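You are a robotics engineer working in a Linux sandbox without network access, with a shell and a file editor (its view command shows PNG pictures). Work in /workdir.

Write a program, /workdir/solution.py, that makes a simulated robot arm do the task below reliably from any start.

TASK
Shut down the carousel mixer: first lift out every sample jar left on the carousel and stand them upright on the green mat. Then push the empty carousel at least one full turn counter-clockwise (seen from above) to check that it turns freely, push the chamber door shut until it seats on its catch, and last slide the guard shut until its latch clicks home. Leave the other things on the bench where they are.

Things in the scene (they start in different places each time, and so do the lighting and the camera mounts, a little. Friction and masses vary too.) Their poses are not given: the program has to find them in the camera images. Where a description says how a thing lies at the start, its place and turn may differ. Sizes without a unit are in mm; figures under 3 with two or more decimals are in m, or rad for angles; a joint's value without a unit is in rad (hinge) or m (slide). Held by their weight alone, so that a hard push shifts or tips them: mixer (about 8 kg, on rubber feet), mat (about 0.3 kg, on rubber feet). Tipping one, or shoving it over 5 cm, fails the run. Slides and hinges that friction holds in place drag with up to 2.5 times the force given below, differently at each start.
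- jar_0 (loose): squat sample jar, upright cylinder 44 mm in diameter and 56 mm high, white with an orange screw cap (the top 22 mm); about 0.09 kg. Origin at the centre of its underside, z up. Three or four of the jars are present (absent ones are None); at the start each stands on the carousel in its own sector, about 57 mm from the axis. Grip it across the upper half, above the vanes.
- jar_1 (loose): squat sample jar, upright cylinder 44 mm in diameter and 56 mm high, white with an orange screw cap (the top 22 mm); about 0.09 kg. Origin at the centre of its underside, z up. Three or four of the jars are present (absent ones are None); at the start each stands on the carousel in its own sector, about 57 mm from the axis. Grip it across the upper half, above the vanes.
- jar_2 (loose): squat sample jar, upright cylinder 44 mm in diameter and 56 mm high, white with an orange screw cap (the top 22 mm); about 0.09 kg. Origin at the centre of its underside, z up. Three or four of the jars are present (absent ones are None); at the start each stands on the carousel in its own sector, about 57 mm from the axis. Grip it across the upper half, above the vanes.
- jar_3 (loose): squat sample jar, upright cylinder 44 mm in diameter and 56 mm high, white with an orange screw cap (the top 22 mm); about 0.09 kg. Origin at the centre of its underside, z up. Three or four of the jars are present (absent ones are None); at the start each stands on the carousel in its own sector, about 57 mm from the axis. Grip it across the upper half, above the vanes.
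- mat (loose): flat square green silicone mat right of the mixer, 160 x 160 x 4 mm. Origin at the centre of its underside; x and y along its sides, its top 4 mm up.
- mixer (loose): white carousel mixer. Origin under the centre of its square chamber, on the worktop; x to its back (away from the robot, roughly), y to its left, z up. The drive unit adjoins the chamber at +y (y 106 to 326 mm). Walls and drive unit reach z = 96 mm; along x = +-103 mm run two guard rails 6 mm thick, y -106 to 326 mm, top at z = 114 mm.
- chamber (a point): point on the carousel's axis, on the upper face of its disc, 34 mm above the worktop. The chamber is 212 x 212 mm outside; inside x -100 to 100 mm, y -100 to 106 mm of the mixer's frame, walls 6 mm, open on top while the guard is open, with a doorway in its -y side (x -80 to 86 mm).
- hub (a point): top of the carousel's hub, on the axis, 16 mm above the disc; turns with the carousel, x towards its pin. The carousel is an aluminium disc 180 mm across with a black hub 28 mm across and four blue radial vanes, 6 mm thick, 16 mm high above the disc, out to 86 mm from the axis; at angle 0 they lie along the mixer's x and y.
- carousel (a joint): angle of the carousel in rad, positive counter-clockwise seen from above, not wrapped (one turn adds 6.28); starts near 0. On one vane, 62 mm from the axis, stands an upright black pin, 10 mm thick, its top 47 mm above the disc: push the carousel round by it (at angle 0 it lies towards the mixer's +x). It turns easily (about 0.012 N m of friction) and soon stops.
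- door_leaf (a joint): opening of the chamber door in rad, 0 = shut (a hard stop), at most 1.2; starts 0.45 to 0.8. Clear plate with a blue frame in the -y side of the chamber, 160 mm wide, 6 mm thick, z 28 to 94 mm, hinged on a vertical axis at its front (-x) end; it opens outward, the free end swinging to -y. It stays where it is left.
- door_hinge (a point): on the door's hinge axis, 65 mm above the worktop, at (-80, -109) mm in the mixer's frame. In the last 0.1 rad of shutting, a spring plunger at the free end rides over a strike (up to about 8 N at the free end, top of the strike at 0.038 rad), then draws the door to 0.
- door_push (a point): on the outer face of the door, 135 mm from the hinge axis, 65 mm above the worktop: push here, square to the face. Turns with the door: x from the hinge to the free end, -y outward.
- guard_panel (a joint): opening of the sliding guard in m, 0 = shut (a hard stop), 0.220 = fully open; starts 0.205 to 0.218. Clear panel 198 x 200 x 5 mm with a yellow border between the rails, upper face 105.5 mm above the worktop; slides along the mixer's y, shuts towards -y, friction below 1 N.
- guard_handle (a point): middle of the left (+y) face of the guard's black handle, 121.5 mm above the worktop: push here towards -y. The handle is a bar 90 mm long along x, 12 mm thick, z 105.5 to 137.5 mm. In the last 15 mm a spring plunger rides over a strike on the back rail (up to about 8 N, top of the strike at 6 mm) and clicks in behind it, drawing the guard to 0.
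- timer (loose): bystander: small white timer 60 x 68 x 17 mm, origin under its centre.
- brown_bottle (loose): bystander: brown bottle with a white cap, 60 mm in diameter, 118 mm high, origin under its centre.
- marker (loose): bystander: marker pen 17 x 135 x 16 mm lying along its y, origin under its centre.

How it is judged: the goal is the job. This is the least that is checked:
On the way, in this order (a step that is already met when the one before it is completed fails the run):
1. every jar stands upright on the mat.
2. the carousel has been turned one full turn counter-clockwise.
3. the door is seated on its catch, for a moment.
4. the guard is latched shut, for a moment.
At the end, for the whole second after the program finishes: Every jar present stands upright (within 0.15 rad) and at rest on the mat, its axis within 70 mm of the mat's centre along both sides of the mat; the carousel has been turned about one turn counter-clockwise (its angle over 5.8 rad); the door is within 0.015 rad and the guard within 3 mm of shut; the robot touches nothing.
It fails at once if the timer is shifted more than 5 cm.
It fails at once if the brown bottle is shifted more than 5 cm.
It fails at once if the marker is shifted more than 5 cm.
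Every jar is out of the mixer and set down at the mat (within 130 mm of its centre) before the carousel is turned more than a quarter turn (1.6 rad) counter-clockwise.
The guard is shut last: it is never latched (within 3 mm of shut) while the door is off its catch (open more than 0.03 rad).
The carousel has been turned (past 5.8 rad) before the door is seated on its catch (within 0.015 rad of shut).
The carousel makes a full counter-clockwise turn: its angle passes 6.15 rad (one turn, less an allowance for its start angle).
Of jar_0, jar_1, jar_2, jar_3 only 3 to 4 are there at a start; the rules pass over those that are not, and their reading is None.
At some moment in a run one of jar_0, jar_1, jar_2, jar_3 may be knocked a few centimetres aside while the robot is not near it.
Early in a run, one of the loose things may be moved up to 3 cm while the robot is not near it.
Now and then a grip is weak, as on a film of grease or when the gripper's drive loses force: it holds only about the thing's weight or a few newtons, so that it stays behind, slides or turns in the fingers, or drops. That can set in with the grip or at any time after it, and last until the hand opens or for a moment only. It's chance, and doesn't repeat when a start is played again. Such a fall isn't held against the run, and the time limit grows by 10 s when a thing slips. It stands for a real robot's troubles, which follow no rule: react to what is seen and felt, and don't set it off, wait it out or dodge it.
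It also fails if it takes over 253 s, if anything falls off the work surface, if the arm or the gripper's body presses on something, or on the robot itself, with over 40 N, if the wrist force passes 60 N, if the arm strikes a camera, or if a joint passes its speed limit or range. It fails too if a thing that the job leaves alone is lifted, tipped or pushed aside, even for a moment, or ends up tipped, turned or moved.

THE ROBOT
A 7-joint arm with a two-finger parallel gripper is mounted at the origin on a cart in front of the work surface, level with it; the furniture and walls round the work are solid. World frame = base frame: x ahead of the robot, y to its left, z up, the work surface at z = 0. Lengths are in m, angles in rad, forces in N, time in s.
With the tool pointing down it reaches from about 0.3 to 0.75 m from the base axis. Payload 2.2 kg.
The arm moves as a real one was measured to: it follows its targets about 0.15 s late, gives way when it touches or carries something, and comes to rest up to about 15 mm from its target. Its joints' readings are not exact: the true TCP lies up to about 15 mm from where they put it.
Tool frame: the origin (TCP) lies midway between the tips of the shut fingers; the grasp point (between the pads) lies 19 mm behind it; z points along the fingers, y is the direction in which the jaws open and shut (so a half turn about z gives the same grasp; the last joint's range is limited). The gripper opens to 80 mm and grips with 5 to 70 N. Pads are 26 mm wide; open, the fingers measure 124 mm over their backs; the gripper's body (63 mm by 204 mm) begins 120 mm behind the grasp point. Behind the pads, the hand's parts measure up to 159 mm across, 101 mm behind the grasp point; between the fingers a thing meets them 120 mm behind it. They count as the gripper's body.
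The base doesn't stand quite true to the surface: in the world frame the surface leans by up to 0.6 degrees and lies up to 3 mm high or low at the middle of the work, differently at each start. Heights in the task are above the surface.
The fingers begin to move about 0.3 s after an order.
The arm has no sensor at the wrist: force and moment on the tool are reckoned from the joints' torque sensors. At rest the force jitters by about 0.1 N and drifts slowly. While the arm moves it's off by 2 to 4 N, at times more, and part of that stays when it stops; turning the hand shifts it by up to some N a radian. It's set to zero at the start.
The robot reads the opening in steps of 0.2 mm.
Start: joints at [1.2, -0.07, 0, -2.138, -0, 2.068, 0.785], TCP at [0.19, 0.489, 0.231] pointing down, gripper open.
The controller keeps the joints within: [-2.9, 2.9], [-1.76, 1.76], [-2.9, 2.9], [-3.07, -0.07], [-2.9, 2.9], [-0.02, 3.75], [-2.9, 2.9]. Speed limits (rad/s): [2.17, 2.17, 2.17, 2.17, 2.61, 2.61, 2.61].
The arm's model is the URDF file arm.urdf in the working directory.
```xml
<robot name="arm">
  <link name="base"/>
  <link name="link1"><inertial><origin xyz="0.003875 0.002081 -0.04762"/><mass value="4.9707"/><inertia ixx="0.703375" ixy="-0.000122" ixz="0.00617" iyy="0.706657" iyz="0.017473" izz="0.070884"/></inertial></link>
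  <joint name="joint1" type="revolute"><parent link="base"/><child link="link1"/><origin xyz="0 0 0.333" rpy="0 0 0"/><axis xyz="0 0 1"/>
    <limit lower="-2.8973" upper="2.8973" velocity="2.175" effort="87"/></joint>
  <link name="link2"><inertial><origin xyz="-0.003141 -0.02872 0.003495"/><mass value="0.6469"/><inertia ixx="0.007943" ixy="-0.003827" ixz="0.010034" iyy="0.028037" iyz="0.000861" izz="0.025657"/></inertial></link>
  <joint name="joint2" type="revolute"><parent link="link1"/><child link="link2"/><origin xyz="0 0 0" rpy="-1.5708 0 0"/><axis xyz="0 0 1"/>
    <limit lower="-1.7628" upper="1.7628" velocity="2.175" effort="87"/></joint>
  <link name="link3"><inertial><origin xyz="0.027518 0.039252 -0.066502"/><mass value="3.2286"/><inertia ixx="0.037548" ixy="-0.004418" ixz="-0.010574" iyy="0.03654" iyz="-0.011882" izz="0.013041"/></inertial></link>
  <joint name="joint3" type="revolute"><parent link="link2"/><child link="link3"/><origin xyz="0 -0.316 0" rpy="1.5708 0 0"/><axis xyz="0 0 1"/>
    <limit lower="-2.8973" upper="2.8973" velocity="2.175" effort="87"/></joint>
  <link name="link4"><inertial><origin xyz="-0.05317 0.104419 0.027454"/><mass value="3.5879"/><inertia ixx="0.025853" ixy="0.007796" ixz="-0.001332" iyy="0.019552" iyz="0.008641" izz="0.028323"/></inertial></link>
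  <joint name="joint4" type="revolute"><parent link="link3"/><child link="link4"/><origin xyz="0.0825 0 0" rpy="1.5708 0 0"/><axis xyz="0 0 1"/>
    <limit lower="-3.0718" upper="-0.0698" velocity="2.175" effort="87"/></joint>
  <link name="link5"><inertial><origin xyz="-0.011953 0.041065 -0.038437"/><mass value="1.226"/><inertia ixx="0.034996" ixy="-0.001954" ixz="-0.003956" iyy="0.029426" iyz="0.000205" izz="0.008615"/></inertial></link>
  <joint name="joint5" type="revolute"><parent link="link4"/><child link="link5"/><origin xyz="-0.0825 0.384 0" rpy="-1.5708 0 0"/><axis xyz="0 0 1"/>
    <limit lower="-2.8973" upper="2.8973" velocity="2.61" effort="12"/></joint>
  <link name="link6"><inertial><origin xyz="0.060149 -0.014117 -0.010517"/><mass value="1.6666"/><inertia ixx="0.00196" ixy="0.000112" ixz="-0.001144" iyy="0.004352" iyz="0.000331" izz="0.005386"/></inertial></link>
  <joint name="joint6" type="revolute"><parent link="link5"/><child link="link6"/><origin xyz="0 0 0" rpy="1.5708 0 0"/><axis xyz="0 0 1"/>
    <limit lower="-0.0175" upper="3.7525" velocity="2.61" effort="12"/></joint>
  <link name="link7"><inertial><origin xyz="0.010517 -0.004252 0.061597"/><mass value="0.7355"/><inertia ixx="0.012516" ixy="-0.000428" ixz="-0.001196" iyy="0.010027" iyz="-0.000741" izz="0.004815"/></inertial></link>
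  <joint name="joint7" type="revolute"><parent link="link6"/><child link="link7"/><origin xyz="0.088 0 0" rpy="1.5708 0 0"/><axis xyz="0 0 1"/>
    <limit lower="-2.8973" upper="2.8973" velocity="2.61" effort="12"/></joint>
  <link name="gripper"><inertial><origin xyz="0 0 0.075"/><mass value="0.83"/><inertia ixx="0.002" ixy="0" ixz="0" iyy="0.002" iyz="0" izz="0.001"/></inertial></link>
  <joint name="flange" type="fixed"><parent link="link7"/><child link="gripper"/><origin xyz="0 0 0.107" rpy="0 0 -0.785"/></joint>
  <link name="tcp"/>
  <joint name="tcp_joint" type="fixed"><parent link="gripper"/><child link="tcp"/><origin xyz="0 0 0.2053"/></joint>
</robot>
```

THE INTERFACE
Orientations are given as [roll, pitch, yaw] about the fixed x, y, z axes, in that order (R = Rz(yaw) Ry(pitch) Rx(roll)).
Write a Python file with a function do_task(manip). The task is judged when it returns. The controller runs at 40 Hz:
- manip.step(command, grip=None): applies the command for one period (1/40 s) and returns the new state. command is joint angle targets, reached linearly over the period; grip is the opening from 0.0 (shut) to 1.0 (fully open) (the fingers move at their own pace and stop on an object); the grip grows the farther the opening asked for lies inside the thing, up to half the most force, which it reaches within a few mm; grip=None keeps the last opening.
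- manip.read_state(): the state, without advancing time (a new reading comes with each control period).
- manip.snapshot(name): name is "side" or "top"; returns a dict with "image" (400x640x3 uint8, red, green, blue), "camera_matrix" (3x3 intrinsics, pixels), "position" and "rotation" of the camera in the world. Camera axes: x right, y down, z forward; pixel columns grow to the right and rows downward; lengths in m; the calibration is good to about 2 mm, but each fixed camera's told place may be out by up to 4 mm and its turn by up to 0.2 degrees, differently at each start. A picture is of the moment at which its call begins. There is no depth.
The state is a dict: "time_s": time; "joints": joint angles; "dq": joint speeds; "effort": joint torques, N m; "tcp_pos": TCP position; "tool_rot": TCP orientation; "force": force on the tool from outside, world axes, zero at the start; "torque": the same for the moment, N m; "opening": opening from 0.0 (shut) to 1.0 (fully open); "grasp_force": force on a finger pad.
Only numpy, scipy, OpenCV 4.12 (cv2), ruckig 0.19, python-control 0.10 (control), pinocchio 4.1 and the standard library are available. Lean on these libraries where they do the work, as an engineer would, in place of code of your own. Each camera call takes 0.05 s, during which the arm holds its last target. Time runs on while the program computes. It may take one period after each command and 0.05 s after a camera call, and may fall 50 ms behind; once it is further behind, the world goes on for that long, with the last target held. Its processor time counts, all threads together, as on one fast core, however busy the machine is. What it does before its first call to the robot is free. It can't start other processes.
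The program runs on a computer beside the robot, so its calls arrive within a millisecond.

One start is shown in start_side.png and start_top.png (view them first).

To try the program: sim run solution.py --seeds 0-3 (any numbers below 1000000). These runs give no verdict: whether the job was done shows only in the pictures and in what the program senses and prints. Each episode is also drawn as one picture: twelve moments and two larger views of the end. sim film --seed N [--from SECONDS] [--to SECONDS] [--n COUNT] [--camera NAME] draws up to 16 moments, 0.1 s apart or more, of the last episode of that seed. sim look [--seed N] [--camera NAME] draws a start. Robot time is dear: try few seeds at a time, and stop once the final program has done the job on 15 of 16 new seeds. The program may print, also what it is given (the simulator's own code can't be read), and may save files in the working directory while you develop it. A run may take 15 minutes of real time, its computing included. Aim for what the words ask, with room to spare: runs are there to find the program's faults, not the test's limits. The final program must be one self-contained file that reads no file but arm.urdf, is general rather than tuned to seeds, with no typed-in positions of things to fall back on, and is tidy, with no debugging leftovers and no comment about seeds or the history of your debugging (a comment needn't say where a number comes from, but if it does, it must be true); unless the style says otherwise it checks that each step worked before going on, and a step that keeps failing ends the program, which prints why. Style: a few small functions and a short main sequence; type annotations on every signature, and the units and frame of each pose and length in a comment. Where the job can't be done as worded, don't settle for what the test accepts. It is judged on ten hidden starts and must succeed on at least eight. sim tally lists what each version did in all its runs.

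View /workdir/start_side.png

View /workdir/start_top.png

```bash
cd /workdir; ls -la; sim --help; sim run --help; sim film --help; sim look --help; nproc; python -V
```

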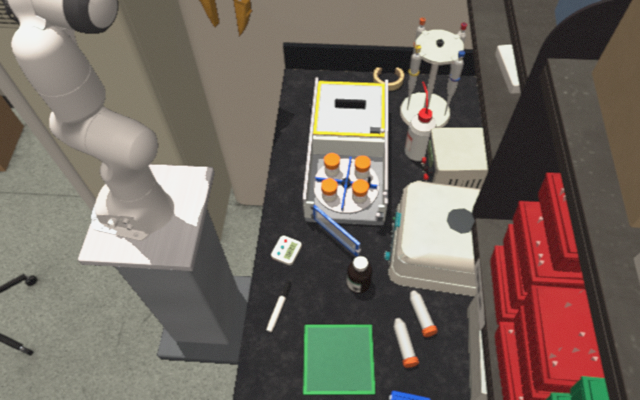

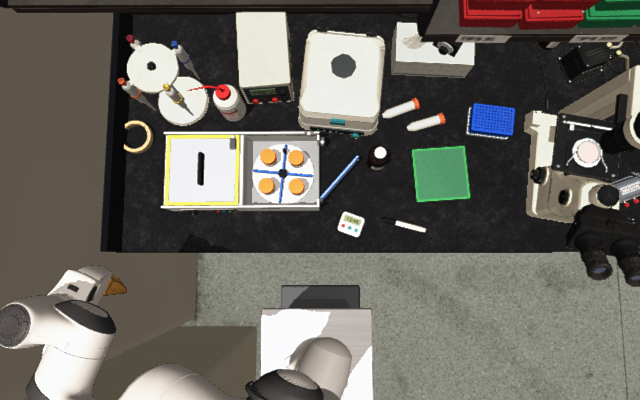

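```text
total 772
drwxr-xr-x  3 agent agent   4096 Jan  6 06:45 .
drwxr-xr-x 23 root  root    4096 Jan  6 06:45 ..
-rw-r--r--  1 agent agent   3568 Jan  1  1970 arm.urdf
drwxr-xr-x  2 agent agent   4096 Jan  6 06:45 pics
-rw-r--r--  1 agent agent 381447 Jan  1  1970 start_side.png
-rw-r--r--  1 agent agent 385612 Jan  1  1970 start_top.png
usage: sim [-h] {run,look,film,tally} ...

positional arguments:
  {run,look,film,tally}

options:
  -h, --help            show this help message and exit
usage: sim run [-h] [--seeds SEEDS] [--film] program

positional arguments:
  program

options:
  -h, --help     show this help message and exit
  --seeds SEEDS
  --film
usage: sim film [-h] [--seed SEED] [--from START] [--to STOP] [--n N]
                [--camera CAMERA]

options:
  -h, --help       show this help message and exit
  --seed SEED
  --from START
  --to STOP
  --n N
  --camera CAMERA
usage: sim look [-h] [--seed SEED] [--camera CAMERA]

options:
  -h, --help       show this help message and exit
  --seed SEED
  --camera CAMERA
4
Python 3.13.15
```

```bash
cd /workdir; mkdir -p data; cat > grab.py <<'E'
import pickle,time,numpy as np,os,sys
def do_task(m):
    d={n:m.snapshot(n) for n in("side","top")}
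    d['state']=m.read_state()
    d['again']={n:m.snapshot(n) for n in("side","top")}
    k=time.time_ns()
    pickle.dump(d,open(f'data/s_{k}.pkl','wb'))
    print(k,sys.argv)
    for n in("side","top"):
        print({a:np.round(b,3).tolist() for a,b in d[n].items() if a!='image'})
    print(d['state'])
E
time sim run grab.py --seeds 0-11 | cut -c1-900 | head -70; ls data pics
```

```text
seed 0: ran (1.5 s)
  peaks (forces smoothed over 0.04 s; joint_speed as a share of its limit): {'wrist_N': 0.03, 'joint_speed': 0.0}
  printed:
    1799218007277232131 ['-c', '4', 'grab.py']
    {'camera_matrix': [[520.932, 0.0, 325.118], [0.0, 520.932, 198.506], [0.0, 0.0, 1.0]], 'position': [0.528, -0.719, 1.205], 'rotation': [-2.577, 0.012, 0.061]}
    {'camera_matrix': [[479.456, 0.0, 324.617], [0.0, 479.456, 196.44], [0.0, 0.0, 1.0]], 'position': [0.332, -0.0, 1.405], 'rotation': [-3.021, 0.003, -1.567]}
    {'time_s': 0.1, 'joints': array([ 1.20000064e+00, -7.09193163e-02, -2.25814069e-06, -2.14008674e+00,
           -7.24448773e-06,  2.06799355e+00,  7.84997153e-01]), 'dq': array([ 0.00012823,  0.00044389, -0.00145607,  0.00131419,  0.0006923 ,
           -0.00034367,  0.00034979]), 'effort': array([ 9.97650056e-03, -2.79614684e+01, -7.55497524e-02,  2.28937052e+01,
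            6.07973685e-01,  2.45543882e+00,  9.79613073e-02]), 'tcp_pos': array([0.18997202, 0.48862989, 0.23056318]), 'tool_rot': array([3.14158645e+00, 1.17386791e-03, 1.20000469e+00]), 'force': array([ 0.07165391, -0.15887682,  0.08208598]), 'torque': array([-0.00867202, -0.01631426, -0.00056056]), 'grasp_force': 0.0, 'opening': 1.0004347826086957}
seed 1: ran (1.5 s)
  peaks (forces smoothed over 0.04 s; joint_speed as a share of its limit): {'wrist_N': 0.03, 'joint_speed': 0.0}
  printed:
    1799218009521345104 ['-c', '6', 'grab.py']
    {'camera_matrix': [[520.932, 0.0, 325.118], [0.0, 520.932, 198.506], [0.0, 0.0, 1.0]], 'position': [0.555, -0.706, 1.229], 'rotation': [-2.605, 0.014, 0.097]}
    {'camera_matrix': [[479.456, 0.0, 324.617], [0.0, 479.456, 196.44], [0.0, 0.0, 1.0]], 'position': [0.346, -0.003, 1.4], 'rotation': [-3.054, -0.007, -1.59]}
    {'time_s': 0.1, 'joints': array([ 1.20000044e+00, -7.09068258e-02, -4.76444011e-07, -2.14006872e+00,
            6.73663405e-07,  2.06798096e+00,  7.85003204e-01]), 'dq': array([-0.00134472, -0.00100513,  0.00046417,  0.00080622, -0.00147023,
            0.0019555 ,  0.00164368]), 'effort': array([ -0.16971068, -27.73711623,  -0.25847406,  23.00076896,
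             0.54902399,   2.47707521,   0.0501885 ]), 'tcp_pos': array([0.18997042, 0.48863311, 0.23056389]), 'tool_rot': array([-3.14159203e+00,  1.18093632e-03,  1.19999644e+00]), 'force': array([ 0.23982066, -0.04205276,  0.06650917]), 'torque': array([ 0.00678341, -0.00109014, -0.00647724]), 'grasp_force': 0.0, 'opening': 1.0004347826086957}
seed 2: ran (1.5 s)
  peaks (forces smoothed over 0.04 s; joint_speed as a share of its limit): {'wrist_N': 0.06, 'joint_speed': 0.0}
  printed:
    1799218009238300463 ['-c', '11', 'grab.py']
    {'camera_matrix': [[520.932, 0.0, 325.118], [0.0, 520.932, 198.506], [0.0, 0.0, 1.0]], 'position': [0.547, -0.722, 1.219], 'rotation': [-2.562, 0.006, 0.068]}
    {'camera_matrix': [[479.456, 0.0, 324.617], [0.0, 479.456, 196.44], [0.0, 0.0, 1.0]], 'position': [0.316, -0.02, 1.425], 'rotation': [-3.024, 0.013, -1.6]}
    {'time_s': 0.1, 'joints': array([ 1.20000912e+00, -7.09159239e-02,  2.71947409e-06, -2.14008399e+00,
           -2.45103695e-06,  2.06798236e+00,  7.84986673e-01]), 'dq': array([ 0.00081207, -0.0009296 ,  0.00115066,  0.00066049, -0.00055672,
           -0.00039453,  0.00090694]), 'effort': array([ -0.0678727 , -28.061471  ,  -0.10550291,  22.98490378,
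             0.50268625,   2.49336221,   0.08928643]), 'tcp_pos': array([0.18996347, 0.48863034, 0.23056169]), 'tool_rot': array([3.14159032e+00, 1.18570994e-03, 1.20002633e+00]), 'force': array([-0.01380073, -0.13708941, -0.31203871]), 'torque': array([ 0.00960049,  0.01116781, -0.01171821]), 'grasp_force': 0.0, 'opening': 1.0004347826086957}
seed 3: ran (1.5 s)
  peaks (forces smoothed over 0.04 s; joint_speed as a share of its limit): {'wrist_N': 0.07, 'joint_speed': 0.0}
  printed:
    1799218009267068268 ['-c', '13', 'grab.py']
    {'camera_matrix': [[520.932, 0.0, 325.118], [0.0, 520.932, 198.506], [0.0, 0.0, 1.0]], 'position': [0.515, -0.72, 1.216], 'rotation': [-2.577, -0.025, 0.081]}
    {'camera_matrix': [[479.456, 0.0, 324.617], [0.0, 479.456, 196.44], [0.0, 0.0, 1.0]], 'position': [0.32, -0.015, 1.417], 'rotation': [-3.028, 0.008, -1.583]}
    {'time_s': 0.1, 'joints': array([ 1.20000126e+00, -7.09172433e-02, -5.13239019e-06, -2.14008300e+00,
            1.71326091e-06,  2.06798253e+00,  7.85002154e-01]), 'dq': array([-0.00010282, -0.0004307 ,  0.00115128, -0.0013588 , -0.00075266,
            0.00037941,  0.00021195]), 'effort': array([  0.16176184, -27.97953556,   0.08152754,  22.93232534,
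             0.56911005,   2.4188627 ,   0.07067618]), 'tcp_pos': array([0.1899704 , 0.4886283 , 0.23056286]), 'tool_rot': array([-3.14159079e+00,  1.18323188e-03,  1.19999317e+00]), 'force': array([-0.27472603, -0.01293062,  0.01671747]), 'torque': array([-0.00127621,  0.01492776,  0.00650869]), 'grasp_force': 0.0, 'opening': 1.0004347826086957}
seed 4: ran (1.56 s, 0.06 s of it while the program computed)
  peaks (forces smoothed over 0.04 s; joint_speed as a share of its limit): {'wrist_N': 0.04, 'joint_speed': 0.0}
  printed:
    1799218029216212742 ['-c', '4', 'grab.py']
    {'camera_matrix': [[520.932, 0.0, 325.118], [0.0, 520.932, 198.506], [0.0, 0.0, 1.0]], 'position': [0.541, -0.703, 1.234], 'rotation': [-2.597, -0.006, 0.087]}
    {'camera_matrix': [[479.456, 0.0, 324.617], [0.0, 479.456, 196.44], [0.0, 0.0, 1.0]], 'position': [0.344, -0.003, 1.4], 'rotation': [-3.025, -0.007, -1.602]}
    {'time_s': 0.1583, 'joints': array([ 1.20000164e+00, -7.09010219e-02, -8.69650809e-07, -2.14007372e+00,
           -5.48016242e-06,  2.06799588e+00,  7.84999777e-01]), 'dq': array([-0.00073808, -0.00092389, -0.000227  ,  0.00066832, -0.00110459,
           -0.00124923, -0.00049045]), 'effort': array([ -0.047382  , -27.72373229,  -0.13443247,  22.92674985,
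             0.59595877,   2.51246836,   0.0638923 ]), 'tcp_pos': array([0.18997206, 0.48863456, 0.23055983]), 'tool_rot': array([3.14158790e+00, 1.17681692e-03, 1.20000361e+00]), 'force': array([ 0.00889562, -0.19766851, -0.04659576]), 'torque': array([-0.00348783, -0.0208049 ,  0.00669292]), 'grasp_force': 0.0, 'opening': 1.0004347826086957}
seed 5: ran (1.5 s)
  peaks (forces smoothed over 0.04 s; joint_speed as a share of its limit): {'wrist_N': 0.05, 'joint_speed': 0.0}
  printed:
    1799218035530101057 ['-c', '7', 'grab.py']
    {'camera_matrix': [[520.932, 0.0, 325.118], [0.0, 520.932, 198.506], [0.0, 0.0, 1.0]], 'position': [0.557, -0.728, 1.207], 'rotation': [-2.556, 0.01, 0.1]}
    {'camera_matrix': [[479.456, 0.0, 324.617], [0.0, 479.456, 196.44], [0.0, 0.0, 1.0]], 'position': [0.31, -0.017, 1.425], 'rotation': [-3.014, 0.007, -1.589]}
    {'time_s': 0.1, 'joints': array([ 1.19999152e+00, -7.09133659e-02, -3.78533748e-06, -2.14008135e+00,
            4.85887325e-06,  2.06798854e+00,  7.85005683e-01]), 'dq': array([ 0.00033735, -0.00292055, -0.00079954, -0.00051715,  0.00032952,
           -0.00206788,  0.00140199]), 'effort': array([ -0.10406918, -28.11578551,  -0.18705611,  22.98711719,
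             0.58981636,   2.46858169,   0.09861497]), 'tcp_pos': array([0.18997462, 0.488629  , 0.23056212]), 'tool_rot': array([-3.14158812e+00,  1.17944000e-03,  1.19997975e+00]), 'force': array([-0.01603519, -0.01411227, -0.13475413]), 'torque': array([-0.02535297,  0.00272105,  0.01073655]), 'grasp_force': 0.0, 'opening': 1.0004347826086957}
seed 6: ran (1.5 s)
  peaks (forces smoothed over 0.04 s; joint_speed as a share of its limit): {'wrist_N': 0.03, 'joint_speed': 0.0}
  printed:
    1799218033934993241 ['-c', '9', 'grab.py']
    {'camera_matrix': [[520.932, 0.0, 325.118], [0.0, 520.932, 198.506], [0.0, 0.0, 1.0]], 'position': [0.54, -0.721, 1.23], 'rotation': [-2.571, 0.003, 0.076]}
    {'camera_matrix': [[479.456, 0.0, 324.617], [0.0, 479.456, 196.44], [0.0, 0.0, 1.0]], 'position': [0.329, -0.026, 1.429], 'rotation': [-3.035, 0.005, -1.548]}
    {'time_s': 0.1, 'joints': array([ 1.20000615e+00, -7.09080138e-02,  4.16688579e-06, -2.14007762e+00,
           -4.18914106e-06,  2.06798692e+00,  7.84997448e-01]), 'dq': array([ 0.00106871, -0.00239914, -0.00035403,  0.00057758,  0.00014457,
            0.00047498, -0.00165314]), 'effort': array([-1.89471508e-01, -2.77508273e+01, -2.48779419e-01,  2.29336373e+01,
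            5.87156382e-01,  2.46585223e+00,  1.48486184e-02]), 'tcp_pos': array([0.1899658 , 0.48863299, 0.2305609 ]), 'tool_rot': array([3.14158868e+00, 1.18268793e-03, 1.20001485e+00]), 'force': array([-0.04420503, -0.20141953,  0.10459434]), 'torque': array([-0.01528277,  0.00083472, -0.00577725]), 'grasp_force': 0.0, 'opening': 1.0004347826086957}
data:
s_1799218007277232131.pkl
s_1799218009238300463.pkl
s_1799218009267068268.pkl
s_1799218009521345104.pkl
s_1799218029216212742.pkl
s_1799218033934993241.pkl
s_1799218035530101057.pkl
s_1799218035673086795.pkl
s_1799218043163498349.pkl
s_1799218045831259479.pkl
s_1799218049548249849.pkl
s_1799218049697843682.pkl

pics:

real	1m26.880s
user	0m0.083s
sys	0m0.012s
```

```bash
cd /workdir; cat > mont.py <<'E'
import pickle,glob,cv2,numpy as np
D=[pickle.load(open(f,'rb')) for f in sorted(glob.glob('data/s_*.pkl'))]
def mont(ims,c): return np.vstack([np.hstack(ims[i:i+c]) for i in range(0,len(ims),c)])
cv2.imwrite('m_top.png',mont([cv2.resize(d['top']['image'][70:280,130:520,::-1],None,fx=1.6,fy=1.6,interpolation=cv2.INTER_CUBIC) for d in D],3))
cv2.imwrite('m_side.png',mont([cv2.resize(d['side']['image'][40:400,220:460,::-1],None,fx=1.4,fy=1.4,interpolation=cv2.INTER_CUBIC) for d in D],6))
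d=D[0]
cv2.imwrite('z_top.png',cv2.resize(d['top']['image'][110:240,150:400,::-1],None,fx=6,fy=6,interpolation=cv2.INTER_CUBIC))
cv2.imwrite('z_side.png',cv2.resize(d['side']['image'][60:300,260:440,::-1],None,fx=5,fy=5,interpolation=cv2.INTER_CUBIC))
print(np.abs(d['top']['image'].astype(int)-d['again']['top']['image']).mean())
E
python mont.py
```

View /workdir/m_top.png

View /workdir/m_side.png

View /workdir/z_top.png

View /workdir/z_side.png

```text
1.0974153645833333
```

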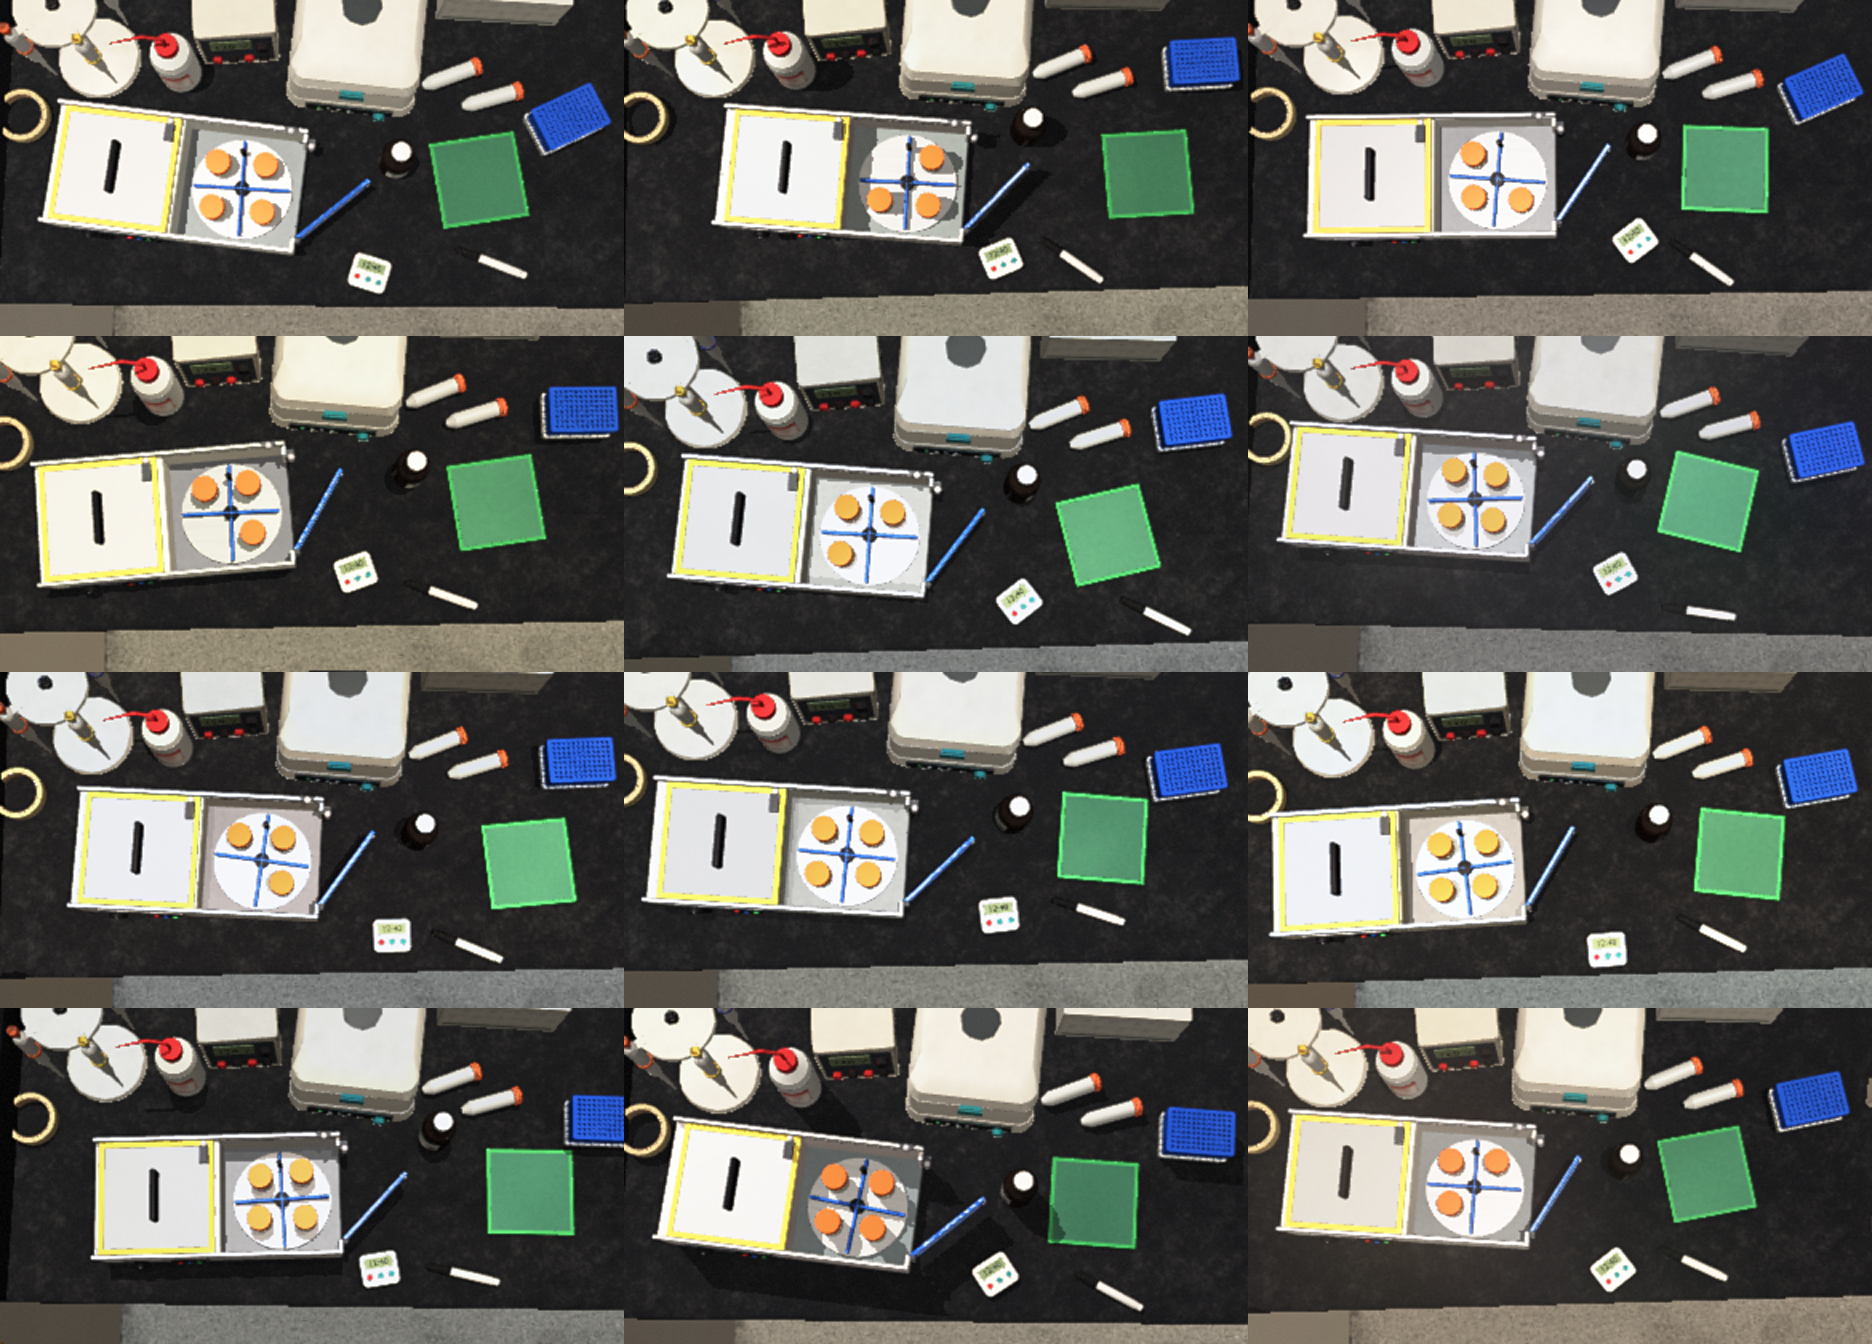

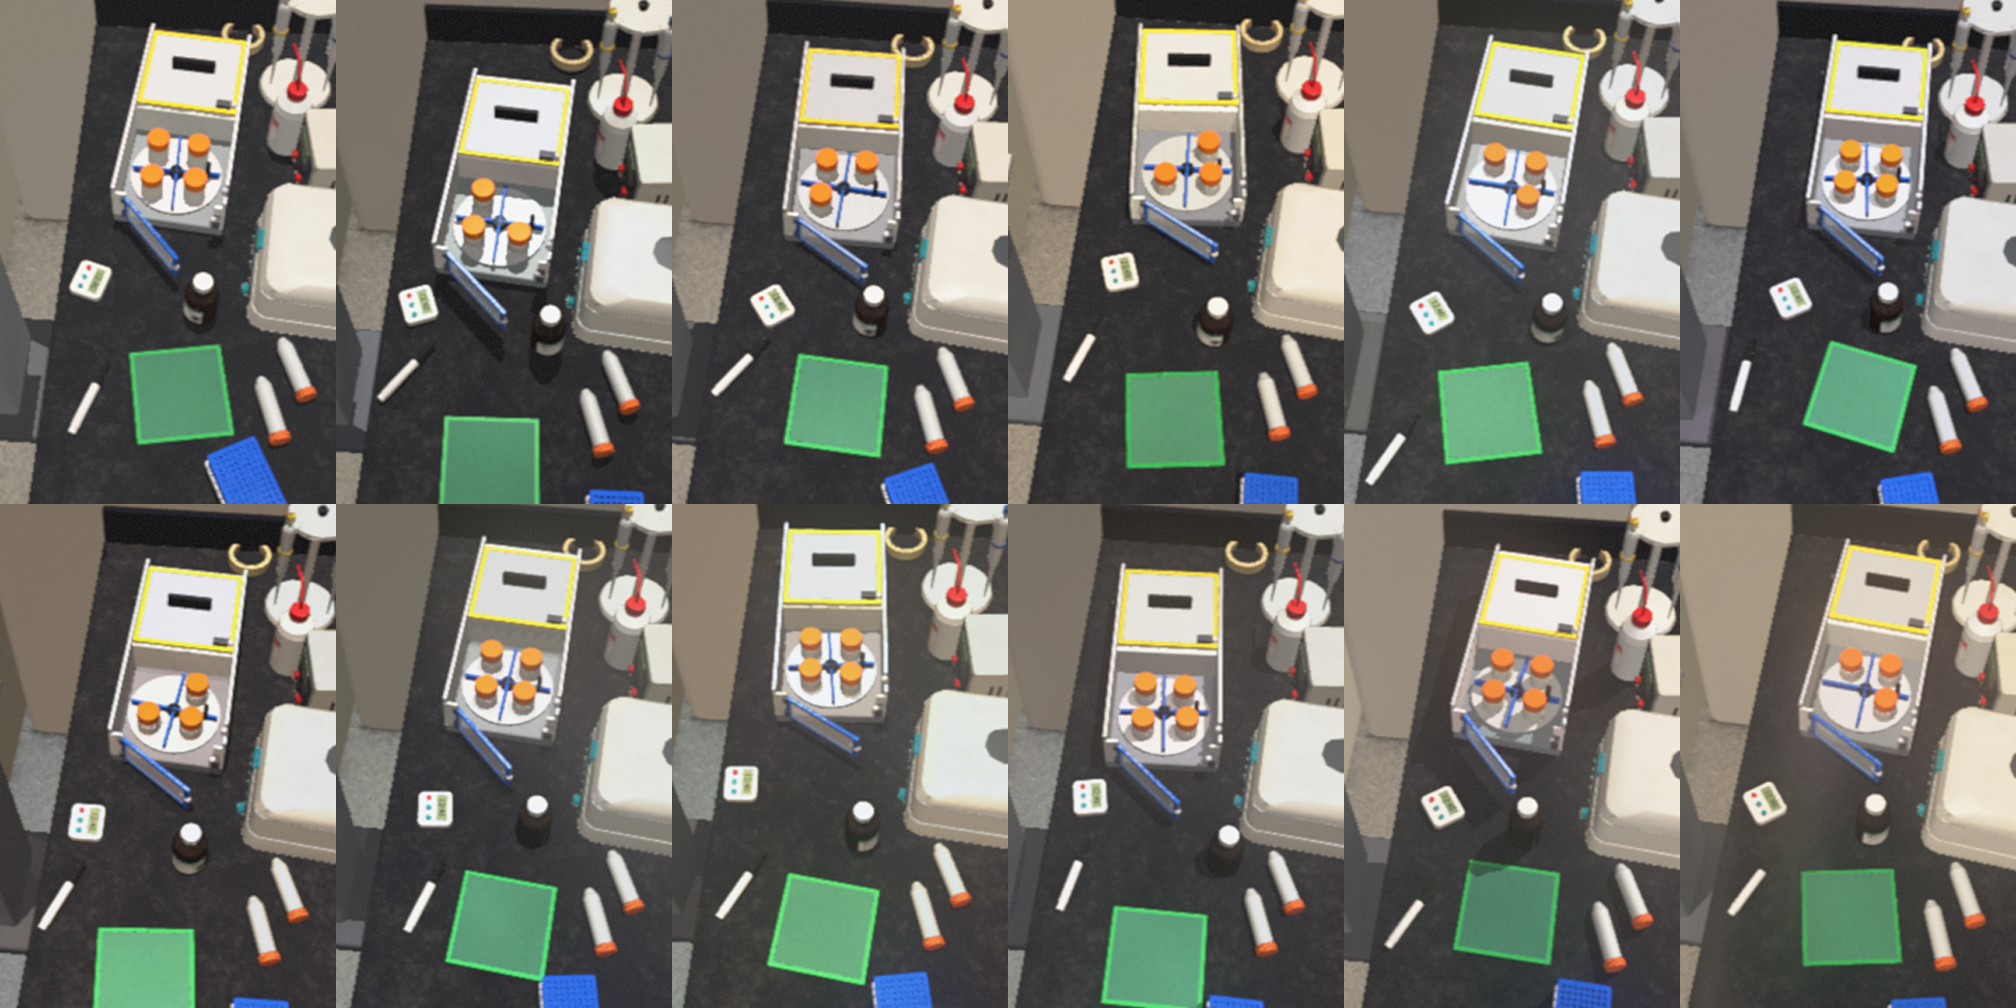

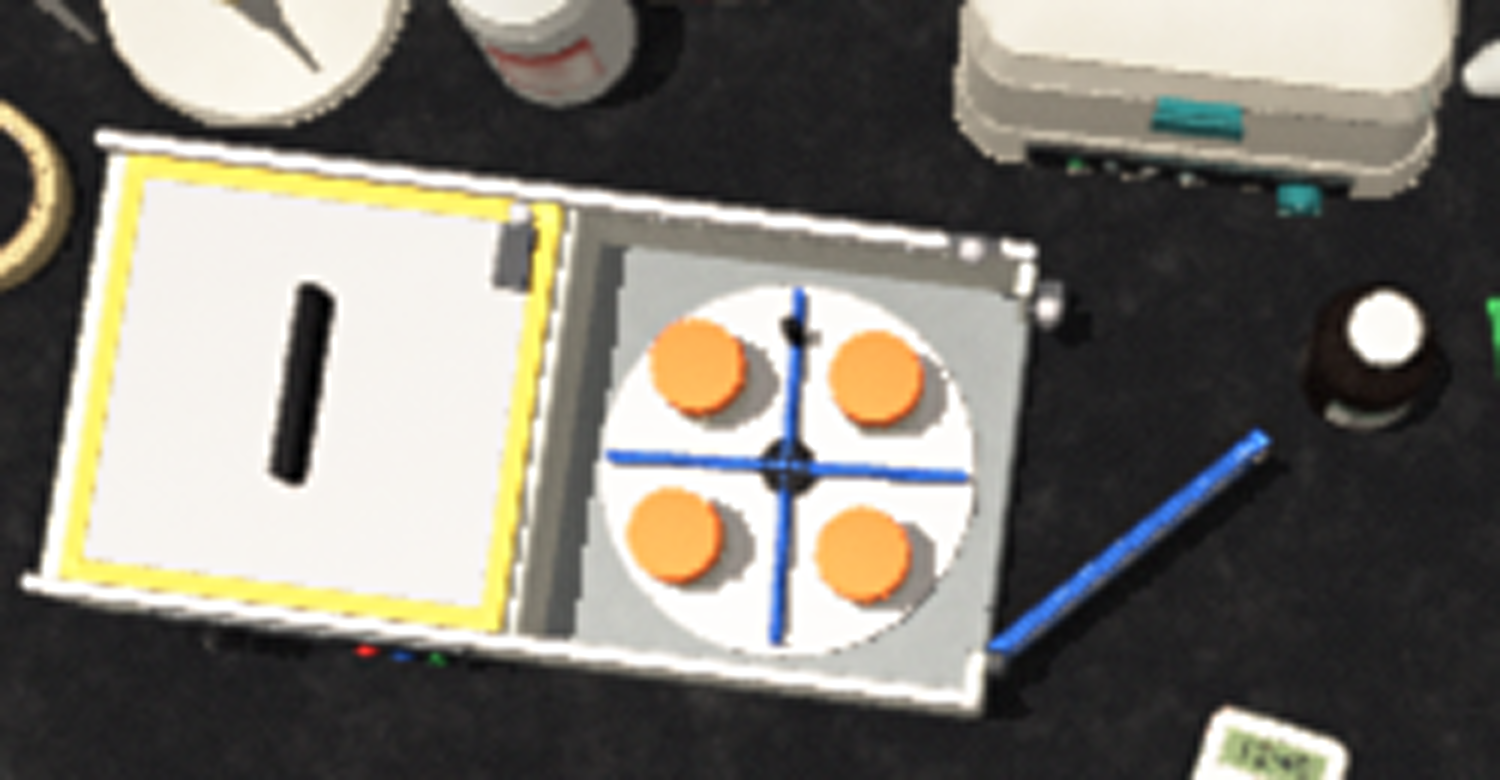

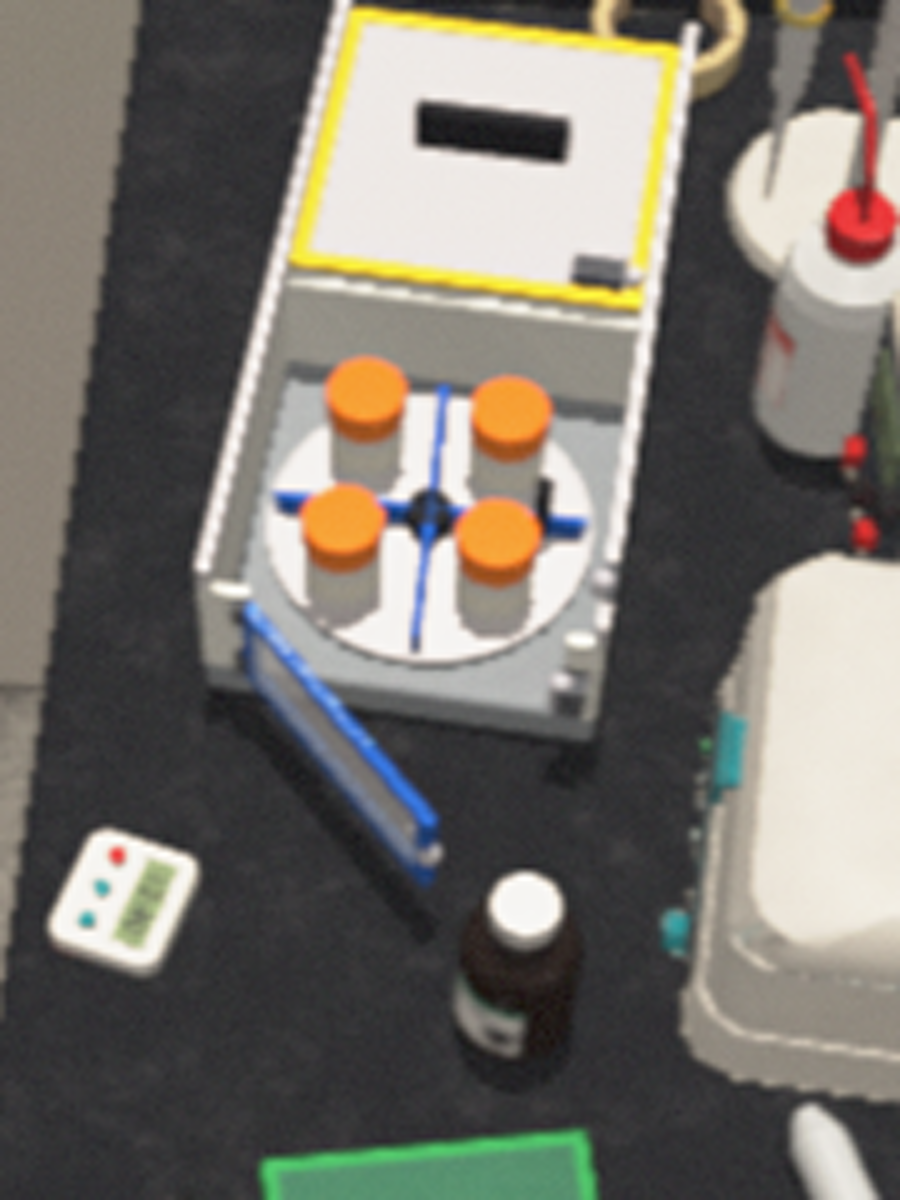

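```bash
cd /workdir; cat > exp1.py <<'E'
import pickle,time,numpy as np,pinocchio as pin
from scipy.spatial.transform import Rotation as Ro, Slerp
M=pin.buildModelFromUrdf('arm.urdf');D=M.createData();F=M.getFrameId('tcp')
def fk(q):
    pin.framesForwardKinematics(M,D,q);return D.oMf[F].translation.copy(),D.oMf[F].rotation.copy()
def ik(p,R,q):
    q=q.copy()
    for i in range(6):
        pp,RR=fk(q);e=np.r_[p-pp,pin.log3(R@RR.T)]
        J=pin.computeFrameJacobian(M,D,q,F,pin.LOCAL_WORLD_ALIGNED)
        J=np.vstack([J,np.eye(7)[2]]);q+=np.linalg.solve(J,np.r_[e,-q[2]])
    return q
def rot(yaw,tilt=0): return (Ro.from_euler('y',-tilt)*Ro.from_euler('xyz',[np.pi,0,yaw])).as_matrix()
def do_task(m):
    log=[];snaps=[];q=m.read_state()['joints'].copy()
    def go(p,R,T,g=None,hold=1.0):
        nonlocal q
        p0,R0=fk(q);w=pin.log3(R@R0.T);n=int(T*40)
        for i in range(n+int(hold*40)):
            s=min(1,(i+1)/n);s=s**3*(10-15*s+6*s*s)
            q=ik(p0+s*(np.array(p)-p0),pin.exp3(s*w)@R0,q);st=m.step(q,g);log.append((q.copy(),st))
        print(np.round(p,3),np.round((st['tcp_pos']-p)*1e3,1),np.round((st['joints']-q)*1e3,1),np.round(st['force'],1))
        snaps.append(dict(state=st,side=m.snapshot('side'),top=m.snapshot('top')))
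    snaps.append(dict(state=m.read_state(),side=m.snapshot('side'),top=m.snapshot('top')))
    go([.48,.1,.2],rot(0),2.5,1)
    go([.48,.1,.2],rot(np.pi/2),1.5,1)
    go([.48,.1,.17],rot(np.pi/2),.5,0,1.5)
    go([.48,.1,.17],rot(np.pi/2,.6),1.5,1)
    go([.48,.1,.17],rot(0,.6),1.5,1)
    go([.48,.1,.17],rot(0,.6),.2,0,1.5)
    go([.48,-.33,.17],rot(0,.0),2,0)
    go([.48,-.33,.17],rot(np.pi/2,.0),1.5,1)
    go([.45,-.25,.5],(Ro.from_euler('x',0.)*Ro.from_matrix(rot(0,1.4))).as_matrix(),3,1)
    pickle.dump((log,snaps),open('data/e1.pkl','wb'))
E
sim run exp1.py --seeds 0; python - <<'E'
import pickle,cv2,numpy as np
log,S=pickle.load(open('/workdir/data/e1.pkl','rb'))
from scipy.spatial.transform import Rotation as Ro
def proj(c,p):
    v=Ro.from_euler('xyz',c['rotation']).as_matrix().T@(p-c['position']);v=c['camera_matrix']@v;return v[:2]/v[2]
rows=[]
for n in('side','top'):
    r=[]
    for s in S:
        u=proj(s[n],s['state']['tcp_pos']);im=cv2.getRectSubPix(s[n]['image'],(130,130),tuple(map(float,u)))
        im=cv2.resize(im[...,::-1],None,fx=3,fy=3,interpolation=cv2.INTER_CUBIC);cv2.circle(im,(195,195),3,(255,0,255),-1);r.append(im)
    rows+=[np.hstack(r[:5]),np.hstack(r[5:])]
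cv2.imwrite('/workdir/a.png',np.vstack([rows[0],rows[2],rows[1],rows[3]]))
E
```

View /workdir/a.png

```text
seed 0: ran (26.5 s)
  peaks (forces smoothed over 0.04 s; joint_speed as a share of its limit): {'wrist_N': 1.19, 'joint_speed': 0.89}
  printed:
    [0.48 0.1  0.2 ] [-5.9 -0.6 -0.7] [ 21.   -9.4 -20.7 -10.3   0.   -7.8 -11.6] [ 4.  -3.7 -1.6]
    [0.48 0.1  0.2 ] [-5.8  0.2 -0.5] [ 20.2  -9.4 -18.3  -9.7   0.   -7.8  19. ] [-3.   0.1 -1. ]
    [0.48 0.1  0.17] [-4.   0.5 -2.3] [ 20.2   5.4 -18.3   3.7   0.  -15.2  18.8] [-3.4  1.2 -0.2]
    [0.48 0.1  0.17] [-1.2 -0.1 -6.8] [ 16.9  16.3  -3.8   7.8  29.3 -22.3 -22.6] [-2.1  0.2  0.1]
    [0.48 0.1  0.17] [-1.4  0.  -6.9] [ 16.8  16.3  -3.8   7.8  24.9 -22.3 -23.1] [ 4.5 -2.9  2. ]
    [0.48 0.1  0.17] [-1.4  0.  -6.9] [ 16.8  16.3  -3.8   7.8  24.9 -22.3 -23. ] [ 4.4 -3.1  2. ]
    [ 0.48 -0.33  0.17] [ 3.1  2.4 -1.3] [ 22.4 -11.3 -20.2 -24.2  14.1  33.8  12.1] [ 1.3 -4.9 -3.4]
    [ 0.48 -0.33  0.17] [ 3.   2.2 -1.2] [ 21.8 -11.3 -19.7 -24.   13.3  33.8  14.1] [-2.1  0.9 -1. ]
    [ 0.45 -0.25  0.5 ] [ 1.7  0.1 -6.4] [-17.5  21.7   2.8  10.5 -25.5 -31.  -13.5] [ 0.9 -4.9  3.6]
seed 0 drawn, picture: /workdir/pics/film_13_0.png
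1 run
```

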